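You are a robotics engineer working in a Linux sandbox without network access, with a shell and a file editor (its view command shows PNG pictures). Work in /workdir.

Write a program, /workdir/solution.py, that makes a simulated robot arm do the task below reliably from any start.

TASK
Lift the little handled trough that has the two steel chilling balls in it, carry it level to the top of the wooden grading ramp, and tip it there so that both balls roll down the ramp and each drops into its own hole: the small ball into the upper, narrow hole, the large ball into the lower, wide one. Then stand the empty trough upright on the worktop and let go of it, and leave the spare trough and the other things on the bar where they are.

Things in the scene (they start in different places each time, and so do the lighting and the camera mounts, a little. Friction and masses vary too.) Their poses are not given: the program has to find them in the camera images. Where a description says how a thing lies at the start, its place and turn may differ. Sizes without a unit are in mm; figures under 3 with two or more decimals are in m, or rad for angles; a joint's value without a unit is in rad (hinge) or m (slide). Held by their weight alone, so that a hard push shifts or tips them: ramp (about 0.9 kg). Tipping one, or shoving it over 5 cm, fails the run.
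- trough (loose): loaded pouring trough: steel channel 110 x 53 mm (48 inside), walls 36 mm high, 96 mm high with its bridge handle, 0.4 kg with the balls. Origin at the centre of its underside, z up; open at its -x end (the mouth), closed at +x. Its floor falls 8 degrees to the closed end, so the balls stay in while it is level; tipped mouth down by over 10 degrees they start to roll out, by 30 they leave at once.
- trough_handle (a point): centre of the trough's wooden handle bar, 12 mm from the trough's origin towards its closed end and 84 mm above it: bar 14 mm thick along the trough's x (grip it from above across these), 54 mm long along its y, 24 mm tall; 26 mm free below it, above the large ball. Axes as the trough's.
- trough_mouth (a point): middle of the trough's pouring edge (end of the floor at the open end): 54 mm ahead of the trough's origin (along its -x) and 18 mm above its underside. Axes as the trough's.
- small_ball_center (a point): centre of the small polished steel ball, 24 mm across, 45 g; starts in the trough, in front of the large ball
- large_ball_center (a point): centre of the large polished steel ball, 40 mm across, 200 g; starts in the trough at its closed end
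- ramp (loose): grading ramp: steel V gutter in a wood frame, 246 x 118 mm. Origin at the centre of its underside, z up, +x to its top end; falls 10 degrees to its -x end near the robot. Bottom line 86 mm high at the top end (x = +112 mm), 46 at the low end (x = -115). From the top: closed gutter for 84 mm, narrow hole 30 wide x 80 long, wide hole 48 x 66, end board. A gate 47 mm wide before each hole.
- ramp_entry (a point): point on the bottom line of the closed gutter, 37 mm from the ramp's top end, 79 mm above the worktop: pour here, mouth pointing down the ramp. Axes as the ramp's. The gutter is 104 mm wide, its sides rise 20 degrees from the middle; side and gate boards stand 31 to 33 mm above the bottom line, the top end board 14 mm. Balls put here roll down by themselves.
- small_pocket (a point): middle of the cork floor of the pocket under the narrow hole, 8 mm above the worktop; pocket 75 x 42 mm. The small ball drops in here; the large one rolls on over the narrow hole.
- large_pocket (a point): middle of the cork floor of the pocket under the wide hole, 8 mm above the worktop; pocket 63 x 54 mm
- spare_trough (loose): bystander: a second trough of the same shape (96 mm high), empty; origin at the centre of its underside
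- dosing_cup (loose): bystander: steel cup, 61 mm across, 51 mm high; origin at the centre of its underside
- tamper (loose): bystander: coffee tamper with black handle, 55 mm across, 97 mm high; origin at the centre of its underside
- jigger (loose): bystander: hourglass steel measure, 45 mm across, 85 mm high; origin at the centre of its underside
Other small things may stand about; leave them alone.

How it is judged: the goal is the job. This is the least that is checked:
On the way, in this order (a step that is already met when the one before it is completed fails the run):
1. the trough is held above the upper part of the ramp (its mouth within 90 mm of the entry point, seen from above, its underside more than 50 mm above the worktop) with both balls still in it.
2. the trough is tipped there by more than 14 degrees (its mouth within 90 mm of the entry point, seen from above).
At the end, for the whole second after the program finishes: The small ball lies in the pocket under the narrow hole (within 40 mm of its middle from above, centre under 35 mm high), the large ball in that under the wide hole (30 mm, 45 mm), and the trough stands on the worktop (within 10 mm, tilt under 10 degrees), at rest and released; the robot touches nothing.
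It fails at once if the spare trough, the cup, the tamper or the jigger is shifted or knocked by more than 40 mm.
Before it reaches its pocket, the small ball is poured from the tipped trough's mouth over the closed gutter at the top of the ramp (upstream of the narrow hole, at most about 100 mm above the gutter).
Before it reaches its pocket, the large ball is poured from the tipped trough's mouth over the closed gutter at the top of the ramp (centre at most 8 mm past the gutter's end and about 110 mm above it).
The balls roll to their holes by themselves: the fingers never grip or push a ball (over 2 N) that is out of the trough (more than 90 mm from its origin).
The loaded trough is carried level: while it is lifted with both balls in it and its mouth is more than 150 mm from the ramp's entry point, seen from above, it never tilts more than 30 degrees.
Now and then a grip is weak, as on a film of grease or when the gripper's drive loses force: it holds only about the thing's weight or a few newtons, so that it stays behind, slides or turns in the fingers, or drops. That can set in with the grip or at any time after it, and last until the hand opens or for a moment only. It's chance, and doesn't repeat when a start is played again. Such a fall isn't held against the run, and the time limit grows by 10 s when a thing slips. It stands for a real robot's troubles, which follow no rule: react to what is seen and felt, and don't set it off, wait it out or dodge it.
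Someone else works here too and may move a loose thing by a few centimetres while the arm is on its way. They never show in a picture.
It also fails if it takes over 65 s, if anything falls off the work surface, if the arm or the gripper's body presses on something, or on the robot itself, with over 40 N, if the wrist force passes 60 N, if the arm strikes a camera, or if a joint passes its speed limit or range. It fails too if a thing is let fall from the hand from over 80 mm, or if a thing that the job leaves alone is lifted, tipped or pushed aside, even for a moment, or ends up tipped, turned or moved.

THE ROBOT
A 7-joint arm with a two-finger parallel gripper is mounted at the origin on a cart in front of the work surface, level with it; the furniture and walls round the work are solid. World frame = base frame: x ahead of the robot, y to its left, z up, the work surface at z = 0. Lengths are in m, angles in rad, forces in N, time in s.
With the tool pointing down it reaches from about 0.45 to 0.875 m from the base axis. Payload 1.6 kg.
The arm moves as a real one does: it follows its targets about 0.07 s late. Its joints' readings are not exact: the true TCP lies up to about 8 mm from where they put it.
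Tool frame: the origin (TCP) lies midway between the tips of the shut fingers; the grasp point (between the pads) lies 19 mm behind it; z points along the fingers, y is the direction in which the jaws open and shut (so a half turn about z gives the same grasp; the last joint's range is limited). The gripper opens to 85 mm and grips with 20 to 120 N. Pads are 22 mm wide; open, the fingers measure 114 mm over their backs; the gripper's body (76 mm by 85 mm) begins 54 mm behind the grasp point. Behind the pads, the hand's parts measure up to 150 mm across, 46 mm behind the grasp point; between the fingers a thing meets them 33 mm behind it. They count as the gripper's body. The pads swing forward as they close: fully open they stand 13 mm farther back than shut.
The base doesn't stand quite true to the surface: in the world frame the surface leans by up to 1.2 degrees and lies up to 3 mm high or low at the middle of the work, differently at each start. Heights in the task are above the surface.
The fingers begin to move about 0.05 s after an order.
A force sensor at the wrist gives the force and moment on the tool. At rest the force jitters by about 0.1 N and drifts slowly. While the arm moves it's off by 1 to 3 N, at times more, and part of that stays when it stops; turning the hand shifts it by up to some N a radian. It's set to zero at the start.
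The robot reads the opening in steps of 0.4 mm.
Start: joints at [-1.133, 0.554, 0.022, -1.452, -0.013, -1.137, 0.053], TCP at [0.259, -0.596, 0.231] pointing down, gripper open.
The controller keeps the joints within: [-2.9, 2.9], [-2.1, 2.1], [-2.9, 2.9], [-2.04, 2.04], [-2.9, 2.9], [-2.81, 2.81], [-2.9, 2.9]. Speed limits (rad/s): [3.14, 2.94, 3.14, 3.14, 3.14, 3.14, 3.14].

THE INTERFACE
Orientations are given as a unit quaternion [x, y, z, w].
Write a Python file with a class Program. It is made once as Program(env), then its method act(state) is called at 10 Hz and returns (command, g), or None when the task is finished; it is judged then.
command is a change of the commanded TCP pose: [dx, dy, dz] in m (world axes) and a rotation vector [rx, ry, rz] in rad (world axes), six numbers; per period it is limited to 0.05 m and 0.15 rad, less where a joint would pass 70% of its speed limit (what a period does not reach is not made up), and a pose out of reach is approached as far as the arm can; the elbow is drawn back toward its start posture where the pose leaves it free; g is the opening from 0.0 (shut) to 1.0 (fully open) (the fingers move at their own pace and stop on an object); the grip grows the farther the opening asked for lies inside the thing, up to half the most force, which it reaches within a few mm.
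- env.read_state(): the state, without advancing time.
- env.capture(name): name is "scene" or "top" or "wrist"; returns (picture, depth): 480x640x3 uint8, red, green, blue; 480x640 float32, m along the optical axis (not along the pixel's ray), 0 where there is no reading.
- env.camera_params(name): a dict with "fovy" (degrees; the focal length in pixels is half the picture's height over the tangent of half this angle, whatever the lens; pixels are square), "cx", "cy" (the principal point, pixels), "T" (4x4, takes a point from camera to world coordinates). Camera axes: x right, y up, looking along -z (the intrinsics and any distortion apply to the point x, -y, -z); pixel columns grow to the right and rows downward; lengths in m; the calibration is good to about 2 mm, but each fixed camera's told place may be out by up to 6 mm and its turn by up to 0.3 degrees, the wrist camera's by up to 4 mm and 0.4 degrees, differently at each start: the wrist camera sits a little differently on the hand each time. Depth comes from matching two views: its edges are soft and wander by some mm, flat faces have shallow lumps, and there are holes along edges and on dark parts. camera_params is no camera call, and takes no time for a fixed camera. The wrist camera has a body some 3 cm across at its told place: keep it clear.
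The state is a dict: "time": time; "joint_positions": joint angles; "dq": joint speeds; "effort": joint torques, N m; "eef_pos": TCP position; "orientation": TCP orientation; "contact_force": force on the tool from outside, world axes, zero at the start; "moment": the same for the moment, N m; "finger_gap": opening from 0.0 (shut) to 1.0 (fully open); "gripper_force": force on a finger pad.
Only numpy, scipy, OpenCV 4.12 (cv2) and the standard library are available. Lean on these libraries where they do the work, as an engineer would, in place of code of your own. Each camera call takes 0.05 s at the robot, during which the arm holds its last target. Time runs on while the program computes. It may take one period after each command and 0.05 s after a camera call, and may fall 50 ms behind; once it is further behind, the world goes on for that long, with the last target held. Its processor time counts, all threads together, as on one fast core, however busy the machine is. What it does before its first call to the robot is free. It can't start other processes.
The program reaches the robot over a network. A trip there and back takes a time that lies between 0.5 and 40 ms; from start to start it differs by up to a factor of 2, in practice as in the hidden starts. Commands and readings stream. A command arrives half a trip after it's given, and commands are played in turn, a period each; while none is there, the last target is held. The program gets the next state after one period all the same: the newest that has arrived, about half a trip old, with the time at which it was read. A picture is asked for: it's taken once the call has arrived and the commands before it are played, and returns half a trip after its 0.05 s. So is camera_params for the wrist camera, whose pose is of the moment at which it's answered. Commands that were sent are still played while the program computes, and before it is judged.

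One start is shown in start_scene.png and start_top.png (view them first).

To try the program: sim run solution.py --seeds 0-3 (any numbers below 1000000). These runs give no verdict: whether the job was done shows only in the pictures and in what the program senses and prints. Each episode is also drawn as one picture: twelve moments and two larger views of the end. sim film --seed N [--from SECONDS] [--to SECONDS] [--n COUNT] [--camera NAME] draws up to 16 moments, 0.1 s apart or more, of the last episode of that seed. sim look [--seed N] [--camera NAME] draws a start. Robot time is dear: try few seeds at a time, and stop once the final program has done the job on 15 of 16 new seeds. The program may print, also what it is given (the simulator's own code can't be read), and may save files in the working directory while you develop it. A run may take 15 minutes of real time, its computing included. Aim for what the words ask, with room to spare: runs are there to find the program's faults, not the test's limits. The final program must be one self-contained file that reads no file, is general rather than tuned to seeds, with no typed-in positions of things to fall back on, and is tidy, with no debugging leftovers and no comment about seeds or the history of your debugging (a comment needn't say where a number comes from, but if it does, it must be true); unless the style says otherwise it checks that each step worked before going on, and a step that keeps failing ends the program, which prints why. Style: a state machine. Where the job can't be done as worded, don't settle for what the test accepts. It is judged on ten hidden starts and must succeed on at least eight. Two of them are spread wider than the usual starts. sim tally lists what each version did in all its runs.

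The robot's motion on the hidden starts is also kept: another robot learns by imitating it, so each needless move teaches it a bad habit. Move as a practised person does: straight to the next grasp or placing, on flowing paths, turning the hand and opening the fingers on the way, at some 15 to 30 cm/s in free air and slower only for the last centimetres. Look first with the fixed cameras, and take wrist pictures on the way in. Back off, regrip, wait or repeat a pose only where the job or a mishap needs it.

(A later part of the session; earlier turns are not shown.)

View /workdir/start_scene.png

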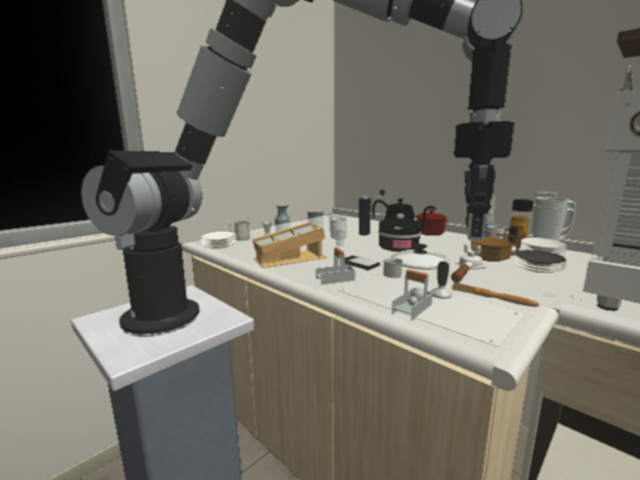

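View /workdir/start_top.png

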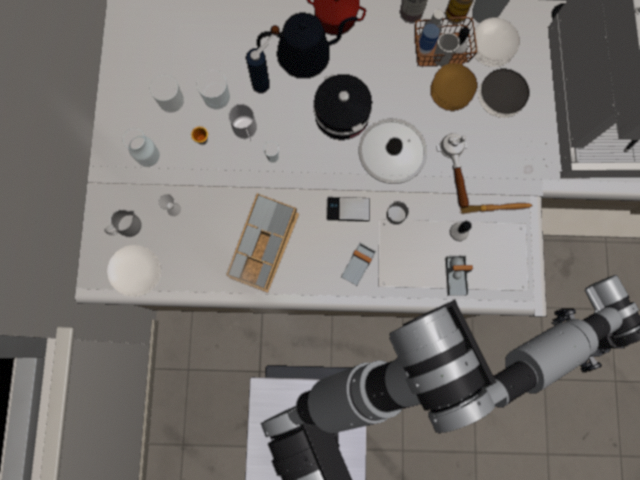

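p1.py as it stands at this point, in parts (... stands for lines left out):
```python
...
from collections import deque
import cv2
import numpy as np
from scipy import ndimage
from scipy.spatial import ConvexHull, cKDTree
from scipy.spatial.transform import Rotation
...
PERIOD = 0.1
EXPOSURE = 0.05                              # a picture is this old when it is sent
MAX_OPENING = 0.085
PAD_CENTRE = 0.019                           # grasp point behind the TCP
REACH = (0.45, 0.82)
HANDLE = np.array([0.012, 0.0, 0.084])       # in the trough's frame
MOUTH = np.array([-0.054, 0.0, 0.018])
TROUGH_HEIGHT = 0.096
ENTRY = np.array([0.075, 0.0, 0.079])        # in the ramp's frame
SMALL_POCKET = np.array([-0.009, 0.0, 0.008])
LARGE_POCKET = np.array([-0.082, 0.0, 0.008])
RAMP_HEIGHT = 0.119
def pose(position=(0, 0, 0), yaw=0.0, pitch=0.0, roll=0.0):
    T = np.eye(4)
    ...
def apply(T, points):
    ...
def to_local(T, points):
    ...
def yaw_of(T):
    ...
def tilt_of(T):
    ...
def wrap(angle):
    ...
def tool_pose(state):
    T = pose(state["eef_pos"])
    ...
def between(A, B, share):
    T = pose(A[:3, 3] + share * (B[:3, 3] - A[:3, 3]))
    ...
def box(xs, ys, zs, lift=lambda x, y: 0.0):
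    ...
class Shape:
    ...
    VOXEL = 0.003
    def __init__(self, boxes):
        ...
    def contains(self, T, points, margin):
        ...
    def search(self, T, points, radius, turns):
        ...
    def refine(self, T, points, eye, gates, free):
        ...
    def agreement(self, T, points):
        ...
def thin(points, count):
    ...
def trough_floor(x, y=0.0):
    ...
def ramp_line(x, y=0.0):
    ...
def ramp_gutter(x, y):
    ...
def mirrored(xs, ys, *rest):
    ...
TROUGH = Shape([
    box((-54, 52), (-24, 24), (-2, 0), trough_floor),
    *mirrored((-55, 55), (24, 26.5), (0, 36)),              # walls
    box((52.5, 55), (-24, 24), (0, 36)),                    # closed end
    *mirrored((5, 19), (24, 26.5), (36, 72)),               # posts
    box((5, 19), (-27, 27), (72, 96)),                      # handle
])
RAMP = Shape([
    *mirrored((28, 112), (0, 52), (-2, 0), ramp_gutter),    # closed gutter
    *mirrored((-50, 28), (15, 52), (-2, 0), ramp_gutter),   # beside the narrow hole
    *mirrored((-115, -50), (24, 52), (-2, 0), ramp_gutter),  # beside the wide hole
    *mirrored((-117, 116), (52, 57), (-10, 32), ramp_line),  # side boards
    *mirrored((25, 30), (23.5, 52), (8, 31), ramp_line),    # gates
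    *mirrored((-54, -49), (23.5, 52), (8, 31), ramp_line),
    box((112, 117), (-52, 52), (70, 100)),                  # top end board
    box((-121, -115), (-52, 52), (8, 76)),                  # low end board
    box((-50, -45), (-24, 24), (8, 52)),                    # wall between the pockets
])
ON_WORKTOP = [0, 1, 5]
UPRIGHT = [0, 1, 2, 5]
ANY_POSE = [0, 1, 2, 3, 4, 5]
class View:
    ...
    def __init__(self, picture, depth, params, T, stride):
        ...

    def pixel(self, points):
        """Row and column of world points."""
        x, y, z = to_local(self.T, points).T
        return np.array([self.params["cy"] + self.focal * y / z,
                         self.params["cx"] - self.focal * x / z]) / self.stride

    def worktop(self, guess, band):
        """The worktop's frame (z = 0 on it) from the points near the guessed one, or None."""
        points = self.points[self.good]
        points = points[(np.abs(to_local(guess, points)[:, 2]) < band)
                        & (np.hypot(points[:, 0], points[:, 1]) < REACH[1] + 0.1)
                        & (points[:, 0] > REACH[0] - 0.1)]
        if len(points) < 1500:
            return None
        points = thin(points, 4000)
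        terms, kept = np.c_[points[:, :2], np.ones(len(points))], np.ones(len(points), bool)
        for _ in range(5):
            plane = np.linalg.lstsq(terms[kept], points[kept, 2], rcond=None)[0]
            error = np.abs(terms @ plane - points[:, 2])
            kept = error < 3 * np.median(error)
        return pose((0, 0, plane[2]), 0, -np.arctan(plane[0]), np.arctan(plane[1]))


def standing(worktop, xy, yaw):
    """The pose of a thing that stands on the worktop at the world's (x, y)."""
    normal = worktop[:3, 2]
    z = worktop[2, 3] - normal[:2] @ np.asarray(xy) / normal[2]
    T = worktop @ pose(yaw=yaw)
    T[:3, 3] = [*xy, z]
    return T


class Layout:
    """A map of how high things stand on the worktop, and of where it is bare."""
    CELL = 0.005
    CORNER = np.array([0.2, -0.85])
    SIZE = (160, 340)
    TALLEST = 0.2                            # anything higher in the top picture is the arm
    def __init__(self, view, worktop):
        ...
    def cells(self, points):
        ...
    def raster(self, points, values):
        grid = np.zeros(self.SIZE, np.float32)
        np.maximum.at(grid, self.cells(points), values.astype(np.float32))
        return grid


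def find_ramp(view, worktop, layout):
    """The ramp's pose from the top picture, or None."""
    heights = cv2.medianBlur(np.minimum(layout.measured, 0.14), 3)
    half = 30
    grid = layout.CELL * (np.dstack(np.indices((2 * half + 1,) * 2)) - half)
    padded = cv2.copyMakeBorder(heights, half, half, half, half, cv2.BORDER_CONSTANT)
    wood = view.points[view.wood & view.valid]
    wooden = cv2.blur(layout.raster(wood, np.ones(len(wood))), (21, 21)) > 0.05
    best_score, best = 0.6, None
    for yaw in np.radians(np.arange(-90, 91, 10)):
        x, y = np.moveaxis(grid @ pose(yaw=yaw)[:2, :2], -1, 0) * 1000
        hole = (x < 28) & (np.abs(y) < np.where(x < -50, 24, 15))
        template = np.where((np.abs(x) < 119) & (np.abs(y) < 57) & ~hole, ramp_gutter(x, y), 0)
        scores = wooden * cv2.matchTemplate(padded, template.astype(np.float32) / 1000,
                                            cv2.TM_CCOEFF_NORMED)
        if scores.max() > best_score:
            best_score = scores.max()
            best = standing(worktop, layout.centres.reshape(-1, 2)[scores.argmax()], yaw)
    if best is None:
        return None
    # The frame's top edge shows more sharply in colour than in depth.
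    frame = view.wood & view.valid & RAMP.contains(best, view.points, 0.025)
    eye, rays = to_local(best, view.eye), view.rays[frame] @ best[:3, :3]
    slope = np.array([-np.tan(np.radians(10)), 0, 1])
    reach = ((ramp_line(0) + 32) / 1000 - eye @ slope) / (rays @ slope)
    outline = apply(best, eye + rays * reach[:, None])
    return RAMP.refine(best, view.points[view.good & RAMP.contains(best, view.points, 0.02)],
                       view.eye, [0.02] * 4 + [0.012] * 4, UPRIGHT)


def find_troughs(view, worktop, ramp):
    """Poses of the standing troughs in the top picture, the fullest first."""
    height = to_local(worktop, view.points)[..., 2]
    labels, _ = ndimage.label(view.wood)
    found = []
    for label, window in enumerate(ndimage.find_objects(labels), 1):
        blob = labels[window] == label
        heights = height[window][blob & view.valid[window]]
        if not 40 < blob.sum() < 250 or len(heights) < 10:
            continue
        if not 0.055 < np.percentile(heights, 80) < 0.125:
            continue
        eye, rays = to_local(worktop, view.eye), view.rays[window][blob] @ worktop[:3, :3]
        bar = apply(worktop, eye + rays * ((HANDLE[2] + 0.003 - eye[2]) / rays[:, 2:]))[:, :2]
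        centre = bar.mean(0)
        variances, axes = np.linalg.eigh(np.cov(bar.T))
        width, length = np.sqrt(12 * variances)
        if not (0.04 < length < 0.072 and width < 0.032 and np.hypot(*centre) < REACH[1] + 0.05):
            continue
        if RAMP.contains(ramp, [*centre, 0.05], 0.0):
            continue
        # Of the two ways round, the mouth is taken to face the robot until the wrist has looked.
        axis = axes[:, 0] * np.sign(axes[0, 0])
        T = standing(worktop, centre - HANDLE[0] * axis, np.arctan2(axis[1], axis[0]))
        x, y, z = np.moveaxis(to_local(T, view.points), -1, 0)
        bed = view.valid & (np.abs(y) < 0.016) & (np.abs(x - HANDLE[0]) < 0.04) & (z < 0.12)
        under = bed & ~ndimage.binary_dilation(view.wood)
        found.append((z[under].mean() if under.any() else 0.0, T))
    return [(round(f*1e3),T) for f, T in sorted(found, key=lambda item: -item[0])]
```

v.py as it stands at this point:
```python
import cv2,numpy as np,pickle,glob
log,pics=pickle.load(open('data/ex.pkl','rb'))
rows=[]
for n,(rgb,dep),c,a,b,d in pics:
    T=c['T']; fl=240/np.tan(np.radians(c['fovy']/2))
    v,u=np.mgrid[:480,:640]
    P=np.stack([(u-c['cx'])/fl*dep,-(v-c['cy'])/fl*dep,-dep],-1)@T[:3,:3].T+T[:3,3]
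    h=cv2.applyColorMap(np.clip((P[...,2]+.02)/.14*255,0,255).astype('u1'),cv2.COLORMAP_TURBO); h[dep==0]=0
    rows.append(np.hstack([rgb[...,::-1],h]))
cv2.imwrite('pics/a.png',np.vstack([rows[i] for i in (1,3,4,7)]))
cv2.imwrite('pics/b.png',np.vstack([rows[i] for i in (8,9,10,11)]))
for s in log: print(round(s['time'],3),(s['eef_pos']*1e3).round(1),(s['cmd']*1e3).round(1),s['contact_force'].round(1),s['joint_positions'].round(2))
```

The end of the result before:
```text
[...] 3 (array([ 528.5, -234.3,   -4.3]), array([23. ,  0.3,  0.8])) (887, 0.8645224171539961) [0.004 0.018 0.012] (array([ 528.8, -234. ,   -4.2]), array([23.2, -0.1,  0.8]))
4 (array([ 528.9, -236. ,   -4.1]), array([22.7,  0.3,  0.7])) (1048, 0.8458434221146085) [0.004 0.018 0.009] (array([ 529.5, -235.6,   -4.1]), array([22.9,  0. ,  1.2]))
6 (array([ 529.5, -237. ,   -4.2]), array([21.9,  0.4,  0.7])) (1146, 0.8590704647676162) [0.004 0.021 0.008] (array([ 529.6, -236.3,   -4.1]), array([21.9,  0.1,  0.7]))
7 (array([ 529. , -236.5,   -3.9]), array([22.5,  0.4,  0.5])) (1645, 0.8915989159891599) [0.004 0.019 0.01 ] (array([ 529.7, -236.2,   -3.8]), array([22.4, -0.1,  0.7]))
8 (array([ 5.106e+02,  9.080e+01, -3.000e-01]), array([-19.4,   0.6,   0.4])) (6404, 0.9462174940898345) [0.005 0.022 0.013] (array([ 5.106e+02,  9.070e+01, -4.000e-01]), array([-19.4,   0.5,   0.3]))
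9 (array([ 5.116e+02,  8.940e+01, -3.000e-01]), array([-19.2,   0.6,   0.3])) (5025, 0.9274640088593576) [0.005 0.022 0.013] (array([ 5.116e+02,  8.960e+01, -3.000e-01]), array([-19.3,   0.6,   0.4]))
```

```bash
cd /workdir; python3 - <<'E'
s=open('p1.py').read()
a=s.index("    # The frame's top edge shows more sharply"); b=s.index("    return RAMP.refine(best")
s=s[:a]+s[b:]
a=s.index("        x, y, z = np.moveaxis(to_local(T, view.points), -1, 0)\n        bed =")
s=s[:a]+'''        found.append(T)
    return sorted(found, key=lambda T: -fullness(view, T))


def fullness(view, trough):
    """Evidence from afar of balls: the small one's shading and the large one's height."""
    def patch(xs, z):
        points = np.stack(np.meshgrid(np.arange(*xs, 2), np.arange(-14, 15, 2), [z]), -1)
        pixels = view.index(apply(trough, points.reshape(-1, 3) / 1000))
        clear = view.valid[pixels] & ~ndimage.binary_dilation(view.wood)[pixels]
        return pixels[0][clear], pixels[1][clear]

    grey = view.rgb[patch((-18, 4), 20)].mean(-1)
    heights = to_local(trough, view.points[patch((28, 48), 42)])[:, 2]
    return ((grey.std() / grey.mean() if len(grey) else 0.0)
            + (np.median(heights) if len(heights) else 0.0))


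def above_bed(trough, points):
    """Each point's height over the trough's floor; zero for those not between its walls."""
    x, y, z = to_local(trough, points).T
    inside = (np.abs(y) < 0.02) & (np.abs(x) < 0.05) & (z < 0.062)
    return np.where(inside, z - trough_floor(1000 * x) / 1000, 0.0)


def count_balls(view, trough):
    """How many of the two balls the wrist camera sees in the trough."""
    points = view.points[view.good & view.clear]
    height = above_bed(trough, points)
    area = (np.linalg.norm(points - view.eye, axis=1) * view.stride / view.focal) ** 2
    large = area[(height > 0.028) & (height < 0.046)].sum()
    small = area[(height > 0.016) & (height < 0.027)].sum()
    return int(large*1e6), int(small*1e6)


def fit_trough(view, guess, gates, free):
    """The trough's pose near the guess, and the points and share of points that agree."""
    points = view.points[view.good & view.clear]
    points = points[TROUGH.contains(guess, points, gates[0] + 0.002)]
    points = points[(above_bed(guess, points) < gates[0])
                    & (to_local(view.surface, points)[:, 2] > 0.005)]
    T = TROUGH.refine(guess, points, view.eye, gates, free)
    return T, *TROUGH.agreement(T, points[above_bed(T, points) < 0.005])


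def troughs_in_view(view):
    """Poses of the standing troughs whose whole handle the wrist camera sees."""
    height = to_local(view.surface, view.points)[..., 2]
    top = view.wood & view.valid & (np.abs(height - TROUGH_HEIGHT) < 0.008)
    labels, count = ndimage.label(ndimage.binary_dilation(top))
    found = []
    for label in range(1, count + 1):
        face = view.points[top & (labels == label)]
        if len(face) < 40:
            continue
        centre, (width, length), angle = cv2.minAreaRect(1000 * face[:, :2].astype(np.float32))
        if width > length:
            width, length, angle = length, width, angle + 90
        if not (47 < length < 62 and 9 < width < 23):
            continue
        fits = []
        for yaw in np.radians([angle, angle + 180]):
            T = standing(view.surface, np.divide(centre, 1000), yaw) @ pose((-HANDLE[0], 0, 0))
            fits.append(fit_trough(view, T, [0.005] * 4, UPRIGHT))
        T, hits, share = max(fits, key=lambda fit: fit[1])
        if share > 0.7 and hits > 2 * len(face):
            found.append(T)
    return found


def ramp_in_view(view, guess, held):
    """The ramp's pose within a few centimetres of the guess, or None."""
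    points = view.points[view.good & view.clear]
    points = points[(to_local(view.surface, points)[:, 2] > 0.03)
                    & RAMP.contains(guess, points, 0.05) & ~TROUGH.contains(held, points, 0.01)]
    if len(points) < 600:
        return None
    T = standing(view.surface, guess[:2, 3], yaw_of(guess))
    T = RAMP.search(T, points, 0.054, np.radians(np.arange(-18, 19, 6)))
    T = RAMP.refine(T, points[RAMP.contains(T, points, 0.012)], view.eye,
                    [0.012] * 4 + [0.006] * 4, UPRIGHT)
    hits, share = RAMP.agreement(T, points)
    # Both slopes of the gutter have to be in the picture to fix it sideways.
    across = to_local(T, points[RAMP.contains(T, points, 0.0)])[:, 1]
    both_sides = min((across > 0.01).sum(), (across < -0.01).sum()) > 150
    return T if hits > 600 and share > 0.8 and both_sides else None
'''
s=s.replace('''    def worktop(self, guess''','''    def index(self, points):
        return tuple(np.clip(np.rint(along), 0, size - 1).astype(int)
                     for along, size in zip(self.pixel(points), self.valid.shape))

    def worktop(self, guess''')
s=s.replace('''def standing(worktop''','''class WristView(View):
    """A wrist picture, with the hand masked out and the worktop as it shows in this picture."""

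    def __init__(self, picture, depth, params, tool, mount, worktop):
        super().__init__(picture, depth, params, tool @ mount, stride=3)
        self.tool = tool
        self.clear = self.wood | (to_local(tool, self.points)[..., 2] > 0.004)
        surface = self.worktop(worktop, 0.02)
        self.surface = worktop if surface is None else surface


def standing(worktop''')
s=s.replace('''        return grid

''','''        return grid

    def footprint(self, shape, T, margin):
        local = to_local(pose(T[:3, 3], yaw_of(T))[:3, :4], np.pad(self.centres, [(0, 0), (0, 0), (0, 1)]))[..., :2]
        return np.all((local > shape.low[:2] - margin) & (local < shape.high[:2] + margin), -1)

    def mark_trough(self, T):
        self.heights[self.footprint(TROUGH, T, 0.003)] = TROUGH_HEIGHT

    def clear_trough(self, T):
        cells = self.footprint(TROUGH, T, 0.016)
        self.heights[cells], self.surface[cells] = 0, True

    def mark_ramp(self, T):
        self.heights[self.footprint(RAMP, T, 0.008)] = RAMP_HEIGHT

    def add(self, view, trough):
        """Enter what a wrist picture shows standing about, other than the given trough."""
        points = view.points[view.good & view.clear]
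        height = to_local(view.surface, points)[:, 2]
        thing = (height > 0.009) & (height < self.TALLEST) & ~TROUGH.contains(trough, points, 0.015)
        np.maximum(self.heights, self.raster(points[thing], height[thing]), out=self.heights)

    def under(self, grid, xy, yaw):
        """The grid's values at three points along a trough's length."""
        axis = np.stack([np.cos(yaw), np.sin(yaw)], -1)
        return np.array([grid[self.cells(xy + x * axis)] for x in (-0.04, 0, 0.04)])

    def clearance(self, xy, yaw):
        """The bare space round a trough that stands at xy."""
        bare = (self.surface & (self.heights == 0)).astype(np.uint8)
        room = cv2.distanceTransform(bare, cv2.DIST_L2, 5) * self.CELL
        return self.under(room, xy, yaw).min(0) - self.HALF_WIDTH

    def overpass(self, xy, yaw):
        """The height of what is under, or close beside, a trough carried over xy."""
        size = 2 * round((self.HALF_WIDTH + 0.022) / self.CELL) + 1
        grown = cv2.dilate(self.heights, cv2.getStructuringElement(cv2.MORPH_ELLIPSE, (size, size)))
        return self.under(grown, xy, yaw).max(0)

''',1).replace("    TALLEST = 0.2 ","    HALF_WIDTH = 0.03                        # of the discs that cover a trough\n    TALLEST = 0.2 ")
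open('p1.py','w').write(s)
E
cat > p2.py <<'E'


# ---------------------------------------------------------------- motion

# The hand pointing down with its jaws along x, as it holds a trough that is not turned.
HAND_DOWN = np.array([[0, -1, 0, 0], [-1, 0, 0, 0], [0, 0, -1, 0], [0, 0, 0, 1.0]])
TRAVEL, CARRY, CLOSE_IN, CREEP = 0.28, 0.24, 0.12, 0.04      # m/s
TURN, TIP = 1.0, 0.36                                        # rad/s


def wrist_angle(tool):
    """Roughly the last joint's angle for a tool pose."""
    return wrap(np.arctan2(tool[1, 3], tool[0, 3]) + np.pi / 2 - yaw_of(tool @ HAND_DOWN))


class Mover:
    """Leads the TCP through waypoints. A moving average rounds the corners and eases the speed."""
    SMOOTHING = np.array([1, 2, 3, 2, 1]) / 9

    def __init__(self, tool):
        self.sent = tool
        self.halt(tool)

    def halt(self, tool):
        self.lead = self.coordinates(tool)
        self.recent = deque([self.lead] * len(self.SMOOTHING), len(self.SMOOTHING))
        self.waypoints = deque()

    @staticmethod
    def coordinates(tool):
        """Position and Euler angles, the yaw on the branch that the last joint can reach."""
        _, pitch, roll = Rotation.from_matrix((tool @ HAND_DOWN)[:3, :3]).as_euler("ZYX")
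        yaw = np.arctan2(tool[1, 3], tool[0, 3]) + np.pi / 2 - wrist_angle(tool)
        return np.array([*tool[:3, 3], yaw, pitch, roll])

    @property
    def lead_pose(self):
        return pose(self.lead[:3], *self.lead[3:]) @ HAND_DOWN

    @property
    def arrived(self):
        return not self.waypoints and np.ptp(self.recent, axis=0).max() < 1e-9

    def follow(self, waypoints):
        """Replace the path ahead by a list of (tool pose, speed, turning rate)."""
        self.waypoints = deque((self.coordinates(T), speed, rate) for T, speed, rate in waypoints)

    def step(self):
        time_left = PERIOD
        while self.waypoints and time_left > 0:
            goal, speed, rate = self.waypoints[0]
            way = goal - self.lead
            duration = max(np.linalg.norm(way[:3]) / speed, np.linalg.norm(way[3:]) / rate)
            if duration <= time_left:
                self.lead = self.waypoints.popleft()[0]
            else:
                self.lead = self.lead + way * time_left / duration
            time_left -= duration
        self.recent.append(self.lead)
        smooth = self.SMOOTHING @ np.array(self.recent)
        target = pose(smooth[:3], *smooth[3:]) @ HAND_DOWN
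        turn = Rotation.from_matrix(target[:3, :3] @ self.sent[:3, :3].T).as_rotvec()
        command = np.r_[target[:3, 3] - self.sent[:3, 3], turn]
        self.sent = target
        return command


def raised(T, height):
    return pose((0, 0, height)) @ T


def flat_distance(A, B):
    return np.linalg.norm(A[:2, 3] - B[:2, 3])


def pouring_pose(ramp, tip):
    """The trough tipped over the gutter, its mouth coming down as its heel rises."""
    height = np.interp(np.degrees(tip), [0, 6, 16], [0.08, 0.054, 0.043])
    mouth = apply(ramp, ENTRY + [0.008, 0, height])
    return pose(mouth, yaw_of(ramp), -tip) @ pose(-MOUTH)


def route(layout, worktop, start, goal):
    """Trough poses on the straight way from start to goal, as low as what stands there allows."""
    length = flat_distance(start, goal)
    if length < 0.01:
        return [goal]
    shares = np.linspace(0, 1, int(length / 0.01) + 2)
    xy = start[:2, 3] + shares[:, None] * (goal - start)[:2, 3]
    yaws = yaw_of(start) + shares * wrap(yaw_of(goal) - yaw_of(start))
    ground = np.array([standing(worktop, point, 0)[2, 3] for point in xy[[0, -1]]])
    heights = np.interp(shares, [0, 1], ground) + layout.overpass(xy, yaws) + 0.022
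    heights[[0, -1]] = np.maximum(heights[[0, -1]], [start[2, 3], goal[2, 3]])
    outline = np.vstack([np.c_[shares, heights], [[0, -1], [1, -1]]])
    corners = sorted(i for i in ConvexHull(outline).vertices if i < len(shares))
    poses = [between(start, goal, shares[i]) for i in corners]
    return [raised(T, heights[i] - T[2, 3]) for T, i in zip(poses, corners)] + [goal]


# ---------------------------------------------------------------- the state machine

class GiveUp(Exception):
    """The job can't be carried on; the message says why."""


class Program:
    """Each state is a generator that yields once a period and returns the next state."""
    HOVER = 0.065                            # TCP above its grasp: the fingertips clear the handle
    READY_OPENING = 0.62
    FULL_TIP = np.radians(27)

    def __init__(self, env):
        self.env = env
        self.now = self.mover = None
        self.opening = 1.0
        self.failures = {}
        self.poured = False
        self.running = self.survey()

    def act(self, state):
        self.now = state
        if self.mover is None:
            self.mover = Mover(tool_pose(state))
        try:
            while self.running is not None:
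                try:
                    next(self.running)
                    return self.mover.step(), self.opening
                except StopIteration as end:
                    self.running = end.value and end.value()
        except GiveUp as reason:
            self.running = None
            print(f"Stopped: {reason}.")
        return None

    # -- sensing

    @property
    def tool(self):
        return tool_pose(self.now)

    @property
    def gap(self):
        return self.now["finger_gap"] * MAX_OPENING

    def failed(self, what, allowed=3):
        self.failures[what] = self.failures.get(what, 0) + 1
        if self.failures[what] > allowed:
            raise GiveUp(f"{what}, {self.failures[what]} times")
        print(f"{self.now['time']:.1f} s: {what}")

    def top_view(self):
        params = self.env.camera_params("top")
        return View(*self.env.capture("top"), params, params["T"], stride=1)

    def wrist_view(self):
        before = self.env.read_state()
        picture, depth = self.env.capture("wrist")
        after = self.env.read_state()
        share = 1 - EXPOSURE / max(after["time"] - before["time"], EXPOSURE)
        tool = between(tool_pose(before), tool_pose(after), share)
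        return WristView(picture, depth, self.wrist_params, tool, self.mount, self.worktop)

    def grip_lost(self):
        return self.gap < 0.007

    # -- helpers

    def settle(self):
        """Run out the path, and let the arm catch up with it."""
        while not self.mover.arrived:
            yield
        for _ in range(4):
            if np.linalg.norm(self.now["eef_pos"] - self.mover.sent[:3, 3]) < 0.002:
                break
            yield

    def holding(self, trough):
        """The tool pose that puts the held trough at the given pose."""
        return trough @ np.linalg.inv(self.in_hand)

    def grasp_pose(self):
        """Of the two half turns, the nearer one that the wrist can keep up to the pour."""
        options = []
        for flip in (0, np.pi):
            grip = pose(HANDLE - [0, 0, PAD_CENTRE], flip) @ HAND_DOWN
            tool = self.trough @ grip
            strain = max(abs(wrist_angle(T)) for T in (tool, pouring_pose(self.ramp, 0) @ grip))
            options.append((max(strain, 2.6), abs(wrist_angle(tool) - wrist_angle(self.tool)), tool))
        return min(options, key=lambda option: option[:2])[2]

    def head_for_grasp(self, descend):
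        grasp, lead = self.grasp_pose(), self.mover.lead_pose
        hover = raised(grasp, self.HOVER)
        path = []
        if flat_distance(lead, grasp) > 0.012 or not descend:
            if lead[2, 3] < hover[2, 3] - 0.025:
                path.append((raised(lead, hover[2, 3] - lead[2, 3]), CLOSE_IN, TURN))
            if flat_distance(lead, grasp) > 0.08:
                glide = between(hover, lead, 0.04 / flat_distance(lead, grasp))
                path.append((raised(glide, hover[2, 3] + 0.045 - glide[2, 3]), TRAVEL, TURN))
            path.append((hover, 1.3 * CLOSE_IN, TURN))
        elif lead[2, 3] > grasp[2, 3] + 0.045:
            path.append((raised(grasp, 0.04), CLOSE_IN, TURN))
        if descend:
            path.append((grasp, CLOSE_IN, TURN))
        self.mover.follow(path)

    def carry_to(self, goal, speed=CARRY):
        start = self.mover.lead_pose @ self.in_hand
        return [(self.holding(T), speed, TURN) for T in route(self.layout, self.worktop, start, goal)]

    def free_spot(self):
        """A bare place for the trough beside the ramp, as near as may be to where it is held."""
        held = self.mover.lead_pose @ self.in_hand
        xy = self.layout.centres[::2, ::2].reshape(-1, 2)
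        yaw = np.full(len(xy), yaw_of(held))
        room = self.layout.clearance(xy, yaw)
        radius = np.linalg.norm(xy, axis=1)
        usable = ((room > 0.025) & (radius > REACH[0] + 0.03) & (radius < REACH[1] - 0.05)
                  & (xy[:, 0] < self.ramp[0, 3] + 0.06))
        if not usable.any():
            return self.trough
        cost = (np.linalg.norm(xy - held[:2, 3], axis=1) - 2 * np.minimum(room, 0.05)
                + 0.3 * np.linalg.norm(xy - self.trough[:2, 3], axis=1))
        return standing(self.worktop, xy[usable][cost[usable].argmin()], yaw[0])

    def check_hold(self, view):
        """Measure where the trough sits in the hand; False if it is no longer as it was gripped."""
        trough, hits, share = fit_trough(view, view.tool @ self.in_hand,
                                         [0.012] * 4 + [0.005] * 4, ANY_POSE)
        shift = np.linalg.inv(self.as_gripped) @ np.linalg.inv(view.tool) @ trough
        self.note('hold', hits, share, shift, count_balls(view, trough))
        if hits < 300 or share < 0.7:
            return False
        self.in_hand = np.linalg.inv(view.tool) @ trough
        return True

    def note(self, *a):
        pass

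    # -- states

    def survey(self):
        """Find the ramp and the troughs with the top camera."""
        self.wrist_params = self.env.camera_params("wrist")
        self.mount = np.linalg.inv(self.tool) @ self.wrist_params["T"]
        while True:
            view = self.top_view()
            self.worktop = view.worktop(pose(), 0.03)
            if self.worktop is None:
                raise GiveUp("the top camera does not see the worktop")
            self.layout = Layout(view, self.worktop)
            self.ramp = find_ramp(view, self.worktop, self.layout)
            self.others = [] if self.ramp is None else find_troughs(view, self.worktop, self.ramp)
            if self.others:
                break
            self.failed("the ramp or the trough was not found in the top picture")
            yield
        self.layout.mark_ramp(self.ramp)
        self.trough = self.others.pop(0)
        self.layout.clear_trough(self.trough)
        for other in self.others:
            self.layout.mark_trough(other)
        self.note('survey', self.trough, self.ramp)
        return self.approach

    def approach(self):
        """Move down round the handle, correcting from wrist pictures on the way."""
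        self.head_for_grasp(descend=False)
        while flat_distance(self.tool, self.grasp_pose()) > 0.075:
            yield
        seen = False
        while self.tool[2, 3] > self.grasp_pose()[2, 3] + 0.04 or not seen:
            view = self.wrist_view()
            near = [T for T in troughs_in_view(view) if flat_distance(T, self.trough) < 0.07]
            if near:
                self.trough = min(near, key=lambda T: flat_distance(T, self.trough))
                self.worktop, seen = view.surface, True
                self.note('trough', self.trough, count_balls(view, self.trough))
                self.layout.add(view, self.trough)
                self.head_for_grasp(descend=True)
                if flat_distance(self.tool, self.grasp_pose()) < 0.02:
                    self.opening = self.READY_OPENING
            elif self.mover.arrived:
                self.failed("the trough is not where it was seen")
            else:
                self.note('unseen')
            for _ in range(3):
                yield
        yield from self.settle()
        return self.grasp

    def grasp(self):
        """Close on the handle."""
        self.opening = 0.0
        for _ in range(15):
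            yield
            if self.now["gripper_force"] > 25 and self.gap < 0.02:
                break
        self.in_hand = np.linalg.inv(self.grasp_pose()) @ self.trough
        self.as_gripped = self.in_hand
        self.layout.clear_trough(self.trough)
        return self.carry

    def carry(self):
        """Carry the trough level to the top of the ramp, and find the ramp again on the way."""
        self.mover.follow(self.carry_to(pouring_pose(self.ramp, 0)))
        tick = 0
        while True:
            yield
            tick += 1
            if self.grip_lost():
                raise GiveUp("lost")
            distance = flat_distance(self.tool, self.holding(pouring_pose(self.ramp, 0)))
            if tick == 6 or (distance < 0.13 and tick % 3 == 0):
                view = self.wrist_view()
                self.check_hold(view)
                self.layout.add(view, view.tool @ self.in_hand)
                if distance < 0.13:
                    ramp = ramp_in_view(view, self.ramp, view.tool @ self.in_hand)
                    self.note('ramp', distance, ramp)
                    if ramp is not None:
                        self.ramp, self.worktop = ramp, view.surface
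                        if flat_distance(self.tool, self.holding(pouring_pose(ramp, 0))) < 0.035:
                            return self.pour
                        self.mover.follow(self.carry_to(pouring_pose(ramp, 0)))
                    elif self.mover.arrived:
                        self.failed("the ramp is not where it was seen")

    def pour(self):
        """Tip the trough about its mouth until both balls have left."""
        self.layout.mark_ramp(self.ramp)
        tips = np.radians([0, 6, 11, 16, 22]).tolist() + [self.FULL_TIP]
        self.mover.follow([(self.holding(pouring_pose(self.ramp, tip)), CLOSE_IN, TIP) for tip in tips])
        while not self.mover.arrived:
            yield
            if self.grip_lost():
                raise GiveUp("lost")
        self.check_hold(self.wrist_view())
        self.poured = True
        return self.put_down

    def put_down(self):
        """Level the trough on the way to a bare spot, and lower it until it stands."""
        self.trough = self.free_spot()
        self.note('spot', self.trough)
        away = pouring_pose(self.ramp, np.radians(10))
        away = raised(away, 0.025)
        above = raised(self.trough, 0.012)
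        path = [(self.holding(T), CARRY, TURN) for T in [away] + route(self.layout, self.worktop, away, above)]
        self.mover.follow(path + [(self.holding(self.trough), CREEP, TURN)])
        tick = 0
        while not self.mover.arrived:
            yield
            tick += 1
            if tick == 9:
                self.check_hold(self.wrist_view())
            if self.grip_lost():
                raise GiveUp("lost")
        yield from self.settle()
        return self.release

    def release(self):
        """Open and draw back upwards."""
        self.opening = self.READY_OPENING
        for _ in range(10):
            yield
            if self.gap > 0.024:
                break
        self.mover.follow([(raised(self.mover.lead_pose, 0.09), CARRY, TURN)])
        yield from self.settle()
        self.note(troughs_in_view(self.wrist_view()))
        self.top_view()
        return None
E
cat > dev.py <<'E'


import pickle as _pk, zlib as _z, time as _t
def _f(a):
    if isinstance(a,np.ndarray) and a.shape==(4,4): return '[%.1f %.1f %.1f | %.1f %.1f %.1f]'%(*a[:3,3]*1e3,*Rotation.from_matrix(a[:3,:3]).as_euler('ZYX',True))
    if isinstance(a,list): return ' '.join(map(_f,a))
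    if isinstance(a,float): return '%.3f'%a
    return str(a)
class _Env:
    def __init__(s,e): s.e=e; s.pics=[]
    def __getattr__(s,n): return getattr(s.e,n)
    def capture(s,n):
        r=s.e.capture(n); s.pics.append([n,r,s.e.read_state()['time'],None]); return r
_P=Program
class Program(_P):
    def __init__(s,env):
        super().__init__(_Env(env)); s.log=[]; s.last=None
    def note(s,*a): print('  %.2f'%s.now['time'],*map(_f,a))
    def wrist_view(s):
        v=super().wrist_view(); s.env.pics[-1][3]=(v.tool,getattr(s,'in_hand',None),s.worktop,s.ramp,s.trough); return v
    def act(s,st):
        t=_t.process_time(); r=super().act(st)
        name=s.running.__name__ if s.running else None
        s.log.append((st,name,s.mover.sent,s.opening,_t.process_time()-t))
        if name!=s.last: s.note('->',name); s.last=name
        if r is None or st['time']>63:
            c=s.env.camera_params('top'); k='%08x'%_z.crc32(c['T'].tobytes()); print('KEY',k)
            _pk.dump(dict(log=s.log,pics=s.env.pics,top=c,wrist=s.wrist_params,mount=s.mount),open('/workdir/data/run_%s.pkl'%k,'wb'))
        return r
E
cat > go.sh <<'E'
cd /workdir; cat p1.py p2.py dev.py > try.py; sim run try.py --seeds $1 > o.txt
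python3 - <<'F'
import re,os
t=open('o.txt').read()
for b in re.split(r'(?m)^(?=seed \d+: )',t):
    m=re.match(r'seed (\d+):.*KEY (\w+)',b,re.S)
    if m: os.rename(f'data/run_{m[2]}.pkl',f'data/r{m[1]}.pkl')
F
cat o.txt
E
cat > lg.py <<'E'
import pickle,sys,numpy as np
d=pickle.load(open(f'data/r{sys.argv[1]}.pkl','rb')); a,b=(map(float,sys.argv[2:4]) if len(sys.argv)>2 else (0,99)); prev=None
for s,n,T,g,c in d['log']:
    v=0 if prev is None else np.linalg.norm(s['eef_pos']-prev['eef_pos'])/(s['time']-prev['time']); prev=s
    if a<=s['time']<=b: print('%.2f %-9s'%(s['time'],n),(s['eef_pos']*1e3).round().astype(int),'v%.2f'%v,'F',s['contact_force'].round(1),'M',s['moment'].round(2),'gap %.1f gf %.1f g %.1f cpu %.2f'%(s['finger_gap']*85,s['gripper_force'],g,c))
E
cat > pv.py <<'E'
import pickle,sys,numpy as np,cv2
d=pickle.load(open(f'data/r{sys.argv[1]}.pkl','rb')); a,b=(map(float,sys.argv[2:4]) if len(sys.argv)>2 else (0,99)); ims=[]
for n,(rgb,dep),t,_ in d['pics']:
    if a<=t<=b:
        im=np.clip(rgb[...,::-1]*(1.6 if n=='wrist' else 1),0,255).astype('u1').copy(); cv2.putText(im,'%.2f'%t,(10,30),0,1,(0,255,255),2); ims.append(cv2.resize(im,(480,360)))
while len(ims)%4: ims.append(ims[0]*0)
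cv2.imwrite('pics/a.png',np.vstack([np.hstack(ims[i:i+4]) for i in range(0,len(ims),4)]))
E
bash go.sh 0; python3 lg.py 0; python3 pv.py 0
```

```text
seed 0: ran (12.68 s, 0.26 s of it while the program computed)
  peaks (forces smoothed over 0.04 s; joint_speed as a share of its limit): {'wrist_N': 5.16, 'joint_speed': 0.38}
  printed:
      0.00 survey [537.1 -240.4 3.8 | 22.8 -0.2 0.5] [512.2 95.2 2.4 | -20.3 0.2 0.5]
      0.00 -> approach
      1.91 trough [527.4 -236.2 -4.1 | 22.2 0.3 1.0] (482, 263)
      2.26 trough [527.0 -237.1 -4.1 | 22.7 0.4 0.9] (716, 116)
      2.61 trough [525.8 -238.2 -3.7 | 22.5 0.5 0.9] (759, 30)
      3.26 -> grasp
      3.66 -> carry
      4.26 hold 2163 1.000 [-2.0 0.0 -0.5 | -0.1 -0.4 0.2] (771, 66)
      5.22 hold 2276 1.000 [-2.2 0.1 -0.5 | 0.1 -0.3 0.2] (767, 23)
      5.22 ramp 0.122 None
      5.57 hold 2684 1.000 [-2.3 0.0 -0.5 | 0.1 -0.4 0.3] (771, 34)
      5.57 ramp 0.051 [509.0 91.7 -0.5 | -19.5 0.6 0.4]
      5.97 hold 2369 1.000 [-2.5 0.2 -0.5 | 0.2 -0.4 0.3] (763, 31)
      5.97 ramp 0.005 [510.2 90.8 -0.5 | -19.4 0.6 0.3]
      5.97 -> pour
      7.88 hold 3498 1.000 [-2.8 0.1 -0.5 | 0.1 -0.2 0.4] (0, 0)
      7.88 spot [480.0 -30.0 -1.3 | -19.6 0.6 0.3]
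      7.88 -> put_down
      8.83 hold 3200 1.000 [-2.7 0.2 -0.5 | -0.0 -0.3 0.5] (0, 0)
      10.28 -> release
      11.28 [481.5 -30.7 -0.8 | -19.8 0.6 0.4]
      11.28 -> None
    KEY b4fff3b4
seed 0 drawn, picture: /workdir/pics/film_20_0.png
1 run
0.00 approach  [ 259 -596  231] v0.00 F [0. 0. 0.] M [-0. -0. -0.] gap 84.8 gf 0.0 g 1.0 cpu 0.18
0.31 approach  [ 259 -596  231] v0.00 F [-0.3 -0.4  0.2] M [-0.01  0.01  0.  ] gap 84.8 gf 0.0 g 1.0 cpu 0.00
0.41 approach  [ 263 -592  230] v0.05 F [-0.8 -0.7  0.2] M [-0.04  0.03  0.  ] gap 84.8 gf 0.0 g 1.0 cpu 0.00
0.51 approach  [ 270 -582  228] v0.13 F [-1.  -0.4 -0.2] M [-0.05  0.04 -0.01] gap 84.8 gf 0.0 g 1.0 cpu 0.00
0.61 approach  [ 284 -565  226] v0.22 F [-0.8 -0.3  0.1] M [-0.03  0.01 -0.01] gap 84.8 gf 0.0 g 1.0 cpu 0.00
0.71 approach  [ 301 -544  223] v0.27 F [-1.1 -0.4  0.3] M [-0.01  0.    0.  ] gap 84.8 gf 0.0 g 1.0 cpu 0.00
0.81 approach  [ 319 -522  220] v0.29 F [-0.8 -0.3 -0.1] M [0.   0.01 0.  ] gap 84.8 gf 0.0 g 1.0 cpu 0.00
0.91 approach  [ 337 -500  217] v0.28 F [-0.3 -0.4 -0.7] M [-0.    0.01  0.  ] gap 84.8 gf 0.0 g 1.0 cpu 0.00
1.01 approach  [ 354 -478  213] v0.28 F [ 0.3  0.3 -0.4] M [-0.01 -0.   -0.  ] gap 84.8 gf 0.0 g 1.0 cpu 0.00
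1.11 approach  [ 371 -457  210] v0.27 F [ 0.1  0.4 -0.4] M [0. 0. 0.] gap 84.8 gf 0.0 g 1.0 cpu 0.00
1.21 approach  [ 388 -436  207] v0.27 F [ 0.5  0.6 -0.3] M [-0.01  0.    0.  ] gap 84.8 gf 0.0 g 1.0 cpu 0.00
1.31 approach  [ 405 -414  203] v0.28 F [-1.2  0.4 -0.4] M [-0.    0.    0.01] gap 84.8 gf 0.0 g 1.0 cpu 0.00
1.41 approach  [ 423 -392  200] v0.28 F [-0.2  0.9 -0.4] M [-0.    0.01  0.  ] gap 84.8 gf 0.0 g 1.0 cpu 0.00
1.51 approach  [ 440 -370  197] v0.28 F [ 0.5  0.3 -0.3] M [-0.01 -0.01 -0.  ] gap 84.8 gf 0.0 g 1.0 cpu 0.00
1.61 approach  [ 458 -349  194] v0.28 F [0.1 0.9 0.4] M [-0.02  0.    0.  ] gap 84.8 gf 0.0 g 1.0 cpu 0.00
1.71 approach  [ 475 -327  191] v0.28 F [ 0.4  0.2 -0. ] M [-0.01  0.   -0.01] gap 84.8 gf 0.0 g 1.0 cpu 0.00
1.81 approach  [ 491 -305  186] v0.27 F [-0.2  0.4 -0.5] M [ 0.  0. -0.] gap 84.8 gf 0.0 g 1.0 cpu 0.00
1.91 approach  [ 507 -286  182] v0.25 F [ 0.5 -0.1  0.1] M [ 0. -0.  0.] gap 84.8 gf 0.0 g 1.0 cpu 0.03
2.06 approach  [ 520 -269  174] v0.15 F [-0.5 -0.6  0.4] M [-0.05  0.05  0.  ] gap 84.8 gf 0.0 g 1.0 cpu 0.00
2.16 approach  [ 529 -259  165] v0.16 F [-0.   0.3  0.1] M [ 0.   -0.01 -0.  ] gap 84.8 gf 0.0 g 1.0 cpu 0.00
2.26 approach  [ 535 -249  153] v0.17 F [0.4 0.5 0.6] M [ 0.02 -0.01  0.01] gap 84.8 gf 0.0 g 0.6 cpu 0.03
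2.41 approach  [ 537 -242  139] v0.11 F [ 0.2 -0.3  0.3] M [-0.04  0.01 -0.  ] gap 79.5 gf 0.0 g 0.6 cpu 0.00
2.51 approach  [ 539 -238  128] v0.12 F [-0.3 -0.4 -0.3] M [-0.01 -0.01  0.  ] gap 66.1 gf 0.0 g 0.6 cpu 0.00
2.61 approach  [ 539 -234  115] v0.14 F [ 0.1  0.1 -0.3] M [ 0.01 -0.02 -0.01] gap 53.1 gf 0.0 g 0.6 cpu 0.03
2.76 approach  [ 539 -234  102] v0.09 F [0.5 0.5 0.1] M [-0.02 -0.02 -0.  ] gap 52.7 gf 0.0 g 0.6 cpu 0.00
2.86 approach  [ 539 -234   91] v0.10 F [-0.1 -0.2  0.4] M [-0.01  0.   -0.  ] gap 52.7 gf 0.0 g 0.6 cpu 0.00
2.96 approach  [ 538 -234   79] v0.12 F [-0.1  0.2  0.3] M [-0.   -0.01  0.  ] gap 52.7 gf 0.0 g 0.6 cpu 0.00
3.06 approach  [ 538 -234   69] v0.10 F [ 0.6  0.2 -0.1] M [ 0.   -0.03  0.01] gap 52.7 gf 0.0 g 0.6 cpu 0.00
3.16 approach  [ 537 -234   64] v0.06 F [-0.2 -0.2 -0.7] M [-0.02 -0.   -0.  ] gap 52.7 gf 0.0 g 0.6 cpu 0.00
3.26 grasp     [ 538 -234   62] v0.02 F [0.2 0.  0.1] M [-0.01 -0.01  0.  ] gap 52.7 gf 0.0 g 0.0 cpu 0.00
3.36 grasp     [ 538 -234   62] v0.00 F [-0.1 -0.1 -0. ] M [-0.02 -0.01 -0.  ] gap 47.0 gf 0.0 g 0.0 cpu 0.00
3.46 grasp     [ 538 -234   62] v0.00 F [-0.2  0.1  0.2] M [-0.01 -0.    0.01] gap 32.1 gf 0.0 g 0.0 cpu 0.00
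3.56 grasp     [ 538 -234   62] v0.01 F [2.9 0.7 1. ] M [ 0.12 -0.54 -0.01] gap 17.2 gf 1.3 g 0.0 cpu 0.00
3.66 carry     [ 538 -234   62] v0.00 F [ 2.1  0.7 -0. ] M [ 0.16 -0.45 -0.  ] gap 13.0 gf 58.9 g 0.0 cpu 0.01
3.76 carry     [ 538 -234   62] v0.01 F [ 0.8  0.  -2.9] M [-0.02 -0.21 -0.01] gap 13.0 gf 58.5 g 0.0 cpu 0.00
3.86 carry     [ 536 -234   65] v0.04 F [-0.6  0.  -4.6] M [ 0.    0.08 -0.01] gap 13.0 gf 58.4 g 0.0 cpu 0.00
3.96 carry     [ 536 -234   76] v0.11 F [-0.5  0.5 -4.9] M [-0.01  0.05  0.  ] gap 13.0 gf 58.4 g 0.0 cpu 0.00
4.06 carry     [ 537 -234   96] v0.19 F [ 0.1  0.1 -3.5] M [-0.    0.01  0.02] gap 13.0 gf 58.4 g 0.0 cpu 0.00
4.16 carry     [ 537 -234  119] v0.23 F [ 0.1 -1.  -4.2] M [0.01 0.02 0.01] gap 13.0 gf 58.4 g 0.0 cpu 0.00
4.26 carry     [ 538 -234  143] v0.24 F [ 0.4 -1.  -3. ] M [-0.05  0.02 -0.01] gap 13.0 gf 58.5 g 0.0 cpu 0.03
4.42 carry     [ 540 -229  163] v0.13 F [-1.  -0.3 -4.9] M [-0.08  0.1   0.  ] gap 13.0 gf 58.4 g 0.0 cpu 0.00
4.52 carry     [ 543 -219  175] v0.16 F [ 0.1 -0.9 -3.7] M [-0.12  0.05 -0.  ] gap 13.0 gf 58.5 g 0.0 cpu 0.00
4.62 carry     [ 551 -203  184] v0.20 F [ 0.4 -1.  -3.1] M [-0.08  0.02  0.  ] gap 13.0 gf 58.6 g 0.0 cpu 0.00
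4.72 carry     [ 560 -181  188] v0.23 F [ 0.8 -1.  -3.7] M [-0.04 -0.01 -0.  ] gap 13.0 gf 58.6 g 0.0 cpu 0.00
4.82 carry     [ 569 -159  192] v0.25 F [ 1.6 -0.6 -4. ] M [-0.01 -0.01 -0.01] gap 13.0 gf 58.6 g 0.0 cpu 0.00
4.92 carry     [ 578 -137  195] v0.24 F [ 2.4 -0.5 -3.4] M [-0.01 -0.04 -0.  ] gap 13.0 gf 58.6 g 0.0 cpu 0.00
5.02 carry     [ 587 -115  198] v0.24 F [ 2.7 -1.2 -3.9] M [-0.01 -0.04  0.01] gap 13.0 gf 58.6 g 0.0 cpu 0.00
5.12 carry     [596 -93 200] v0.24 F [ 1.9 -1.1 -4. ] M [-0.04 -0.04  0.  ] gap 13.0 gf 58.6 g 0.0 cpu 0.00
5.22 carry     [606 -71 203] v0.24 F [ 3.8 -2.1 -3.3] M [-0.03 -0.07 -0.  ] gap 13.0 gf 58.6 g 0.0 cpu 0.03
5.37 carry     [615 -48 205] v0.16 F [ 2.1 -3.  -3.6] M [-0.2   0.06 -0.01] gap 13.0 gf 58.6 g 0.0 cpu 0.00
5.47 carry     [624 -28 207] v0.22 F [ 3.2 -2.2 -3.3] M [-0.1  -0.1  -0.01] gap 13.0 gf 58.6 g 0.0 cpu 0.00
5.57 carry     [633  -5 208] v0.25 F [ 3.6 -2.5 -3.1] M [-0.03 -0.12 -0.01] gap 13.0 gf 58.6 g 0.0 cpu 0.07
5.77 carry     [639  15 208] v0.10 F [ 3.2 -4.4 -3.6] M [-0.24  0.05  0.01] gap 13.0 gf 58.6 g 0.0 cpu 0.00
5.87 carry     [647  28 209] v0.15 F [ 5.2 -2.6 -3.1] M [-0.02 -0.18  0.01] gap 13.0 gf 58.6 g 0.0 cpu 0.00
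5.97 pour      [650  36 207] v0.10 F [ 5.1 -2.1 -3.1] M [ 0.03 -0.13  0.01] gap 13.0 gf 58.6 g 0.0 cpu 0.08
6.17 pour      [652  39 206] v0.02 F [ 4.2 -2.8 -3.7] M [-0.1  -0.08  0.01] gap 13.0 gf 58.5 g 0.0 cpu 0.00
6.28 pour      [654  39 205] v0.02 F [ 4.9 -2.6 -3.5] M [-0.05 -0.19  0.01] gap 13.0 gf 58.6 g 0.0 cpu 0.00
6.38 pour      [653  39 200] v0.05 F [ 5.3 -2.8 -3.8] M [-0.07 -0.13  0.  ] gap 13.0 gf 58.6 g 0.0 cpu 0.00
6.47 pour      [652  40 195] v0.05 F [ 4.4 -2.5 -3.2] M [-0.06 -0.09  0.01] gap 13.0 gf 58.6 g 0.0 cpu 0.00
6.58 pour      [650  41 191] v0.05 F [ 4.3 -2.9 -3.4] M [-0.05 -0.02  0.01] gap 13.0 gf 58.5 g 0.0 cpu 0.00
6.67 pour      [648  41 187] v0.04 F [ 4.5 -2.6 -3.2] M [-0.01  0.06  0.01] gap 13.0 gf 58.5 g 0.0 cpu 0.00
6.78 pour      [646  42 186] v0.03 F [ 4.3 -2.9 -3.3] M [0.   0.09 0.  ] gap 13.0 gf 58.6 g 0.0 cpu 0.00
6.88 pour      [644  43 185] v0.02 F [ 4.7 -2.6 -2.6] M [0.03 0.12 0.  ] gap 13.0 gf 58.5 g 0.0 cpu 0.00
6.97 pour      [642  44 185] v0.02 F [ 4.6 -2.7 -2.4] M [0.03 0.16 0.01] gap 13.0 gf 58.6 g 0.0 cpu 0.00
7.08 pour      [640  45 186] v0.02 F [ 4.7 -2.7 -2.3] M [ 0.03  0.19 -0.01] gap 13.0 gf 58.6 g 0.0 cpu 0.00
7.17 pour      [638  45 186] v0.02 F [ 4.6 -2.5 -2.2] M [ 0.05  0.19 -0.01] gap 13.0 gf 58.6 g 0.0 cpu 0.00
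7.28 pour      [636  46 188] v0.03 F [ 5.  -2.9 -2.6] M [0.05 0.21 0.01] gap 13.0 gf 58.6 g 0.0 cpu 0.00
7.38 pour      [634  47 190] v0.03 F [ 5.  -2.8 -1.6] M [ 0.03  0.19 -0.  ] gap 13.0 gf 58.7 g 0.0 cpu 0.00
7.47 pour      [631  48 192] v0.03 F [ 4.6 -2.7  0.3] M [0.03 0.19 0.  ] gap 13.0 gf 59.9 g 0.0 cpu 0.00
7.58 pour      [630  49 193] v0.03 F [ 4.6 -2.5  0.2] M [ 0.04  0.22 -0.01] gap 13.0 gf 60.7 g 0.0 cpu 0.00
7.67 pour      [628  49 194] v0.02 F [ 4.1 -2.5  0.4] M [ 0.06  0.24 -0.  ] gap 13.0 gf 60.7 g 0.0 cpu 0.00
7.78 pour      [627  50 195] v0.01 F [ 4.5 -2.4  0.5] M [ 0.05  0.25 -0.  ] gap 13.0 gf 60.7 g 0.0 cpu 0.00
7.88 put_down  [627  49 195] v0.00 F [ 4.7 -2.4  0.6] M [0.05 0.24 0.  ] gap 13.0 gf 60.7 g 0.0 cpu 0.03
8.03 put_down  [627  48 194] v0.01 F [ 4.2 -2.9  0.5] M [ 0.04  0.26 -0.02] gap 13.0 gf 60.7 g 0.0 cpu 0.00
8.13 put_down  [627  48 194] v0.01 F [ 3.9 -2.8 -0. ] M [ 0.05  0.28 -0.02] gap 13.0 gf 60.7 g 0.0 cpu 0.00
8.23 put_down  [630  48 197] v0.04 F [ 3.5 -2.8  0.4] M [ 0.02  0.26 -0.04] gap 13.0 gf 60.7 g 0.0 cpu 0.00
8.33 put_down  [634  46 202] v0.07 F [ 4.7 -3.5  0.7] M [ 0.02  0.11 -0.01] gap 13.0 gf 60.7 g 0.0 cpu 0.00
8.43 put_down  [636  42 207] v0.07 F [ 4.8 -3.   0.2] M [ 0.   -0.01  0.01] gap 13.0 gf 60.7 g 0.0 cpu 0.00
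8.53 put_down  [630  34 209] v0.10 F [ 6.  -2.  -0.3] M [-0.01 -0.12  0.02] gap 13.0 gf 60.7 g 0.0 cpu 0.00
8.63 put_down  [615  25 208] v0.18 F [ 5.6 -3.7 -1.6] M [-0.04 -0.11  0.  ] gap 13.0 gf 60.7 g 0.0 cpu 0.00
8.73 put_down  [595  14 208] v0.22 F [ 5.8 -2.5 -0.5] M [-0.05 -0.09  0.  ] gap 13.0 gf 60.7 g 0.0 cpu 0.00
8.83 put_down  [573   4 208] v0.24 F [ 4.3 -2.7 -1.4] M [-0.07 -0.08 -0.  ] gap 13.0 gf 60.8 g 0.0 cpu 0.03
8.98 put_down  [553  -6 208] v0.15 F [ 5.9 -2.3  0.2] M [-0.   -0.28 -0.  ] gap 13.0 gf 60.8 g 0.0 cpu 0.00
9.08 put_down  [533 -15 203] v0.22 F [ 3.4 -3.4 -0.5] M [-0.1  -0.09 -0.  ] gap 13.0 gf 60.8 g 0.0 cpu 0.00
9.18 put_down  [517 -24 197] v0.19 F [ 4.2 -3.5 -0.2] M [-0.14 -0.11 -0.  ] gap 13.0 gf 60.8 g 0.0 cpu 0.00
9.28 put_down  [507 -29 184] v0.17 F [ 4.6 -3.2 -0.3] M [-0.12 -0.15  0.  ] gap 13.0 gf 60.8 g 0.0 cpu 0.00
9.38 put_down  [502 -33 164] v0.21 F [ 4.3 -3.2 -0.6] M [-0.11 -0.14 -0.  ] gap 13.0 gf 60.8 g 0.0 cpu 0.00
9.48 put_down  [499 -34 141] v0.24 F [ 4.4 -3.  -0.8] M [-0.11 -0.17  0.  ] gap 13.0 gf 60.7 g 0.0 cpu 0.00
9.58 put_down  [497 -35 117] v0.24 F [ 4.7 -2.8 -1.3] M [-0.09 -0.15  0.  ] gap 13.0 gf 60.7 g 0.0 cpu 0.00
9.68 put_down  [496 -35  96] v0.21 F [ 4.8 -3.1 -1.5] M [-0.11 -0.15  0.  ] gap 13.0 gf 60.7 g 0.0 cpu 0.00
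9.78 put_down  [495 -36  81] v0.15 F [ 4.2 -3.  -1.9] M [-0.11 -0.15  0.  ] gap 13.0 gf 60.7 g 0.0 cpu 0.00
9.88 put_down  [495 -36  72] v0.09 F [ 4.2 -3.1 -1.7] M [-0.12 -0.15  0.01] gap 13.0 gf 60.7 g 0.0 cpu 0.00
9.98 put_down  [495 -36  68] v0.04 F [ 4.1 -3.  -1.5] M [-0.11 -0.16 -0.01] gap 13.0 gf 60.7 g 0.0 cpu 0.00
10.08 put_down  [495 -35  66] v0.02 F [ 4.4 -2.5 -1.2] M [-0.1  -0.16 -0.  ] gap 13.0 gf 60.7 g 0.0 cpu 0.00
10.18 put_down  [495 -35  65] v0.01 F [ 4.6 -2.6 -1.3] M [-0.09 -0.17  0.01] gap 13.0 gf 60.7 g 0.0 cpu 0.00
10.28 release   [495 -35  65] v0.00 F [ 5.  -3.5  3.4] M [-0.12 -0.09  0.01] gap 13.0 gf 61.3 g 0.6 cpu 0.00
10.38 release   [495 -35  65] v0.00 F [ 4.5 -3.   0.2] M [-0.12 -0.16  0.01] gap 18.7 gf 0.0 g 0.6 cpu 0.00
10.48 release   [495 -35  65] v0.00 F [ 4.7 -2.7  0.1] M [-0.09 -0.16  0.  ] gap 33.6 gf 0.0 g 0.6 cpu 0.00
10.58 release   [495 -35  65] v0.00 F [ 4.7 -2.8  0.1] M [-0.11 -0.17 -0.  ] gap 48.5 gf 0.0 g 0.6 cpu 0.00
10.68 release   [493 -35  68] v0.04 F [ 4.7 -2.9 -0.2] M [-0.1  -0.14  0.  ] gap 52.7 gf 0.0 g 0.6 cpu 0.00
10.78 release   [493 -35  79] v0.11 F [ 3.8 -3.3 -0.5] M [-0.1  -0.15 -0.  ] gap 52.7 gf 0.0 g 0.6 cpu 0.00
10.88 release   [494 -35  98] v0.19 F [ 4.6 -3.  -0. ] M [-0.1  -0.16  0.  ] gap 52.7 gf 0.0 g 0.6 cpu 0.00
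10.98 release   [494 -35 120] v0.22 F [ 4.8 -3.2 -0.1] M [-0.1  -0.16  0.01] gap 52.7 gf 0.0 g 0.6 cpu 0.00
11.08 release   [495 -35 138] v0.19 F [ 4.5 -3.3 -0.3] M [-0.1  -0.16 -0.01] gap 52.7 gf 0.0 g 0.6 cpu 0.00
11.18 release   [495 -35 150] v0.12 F [ 4.3 -2.7  0.1] M [-0.11 -0.17 -0.  ] gap 52.7 gf 0.0 g 0.6 cpu 0.00
11.28 None      [495 -35 154] v0.04 F [ 4.1 -3.   0.1] M [-0.11 -0.15  0.  ] gap 52.7 gf 0.0 g 0.6 cpu 0.06
```

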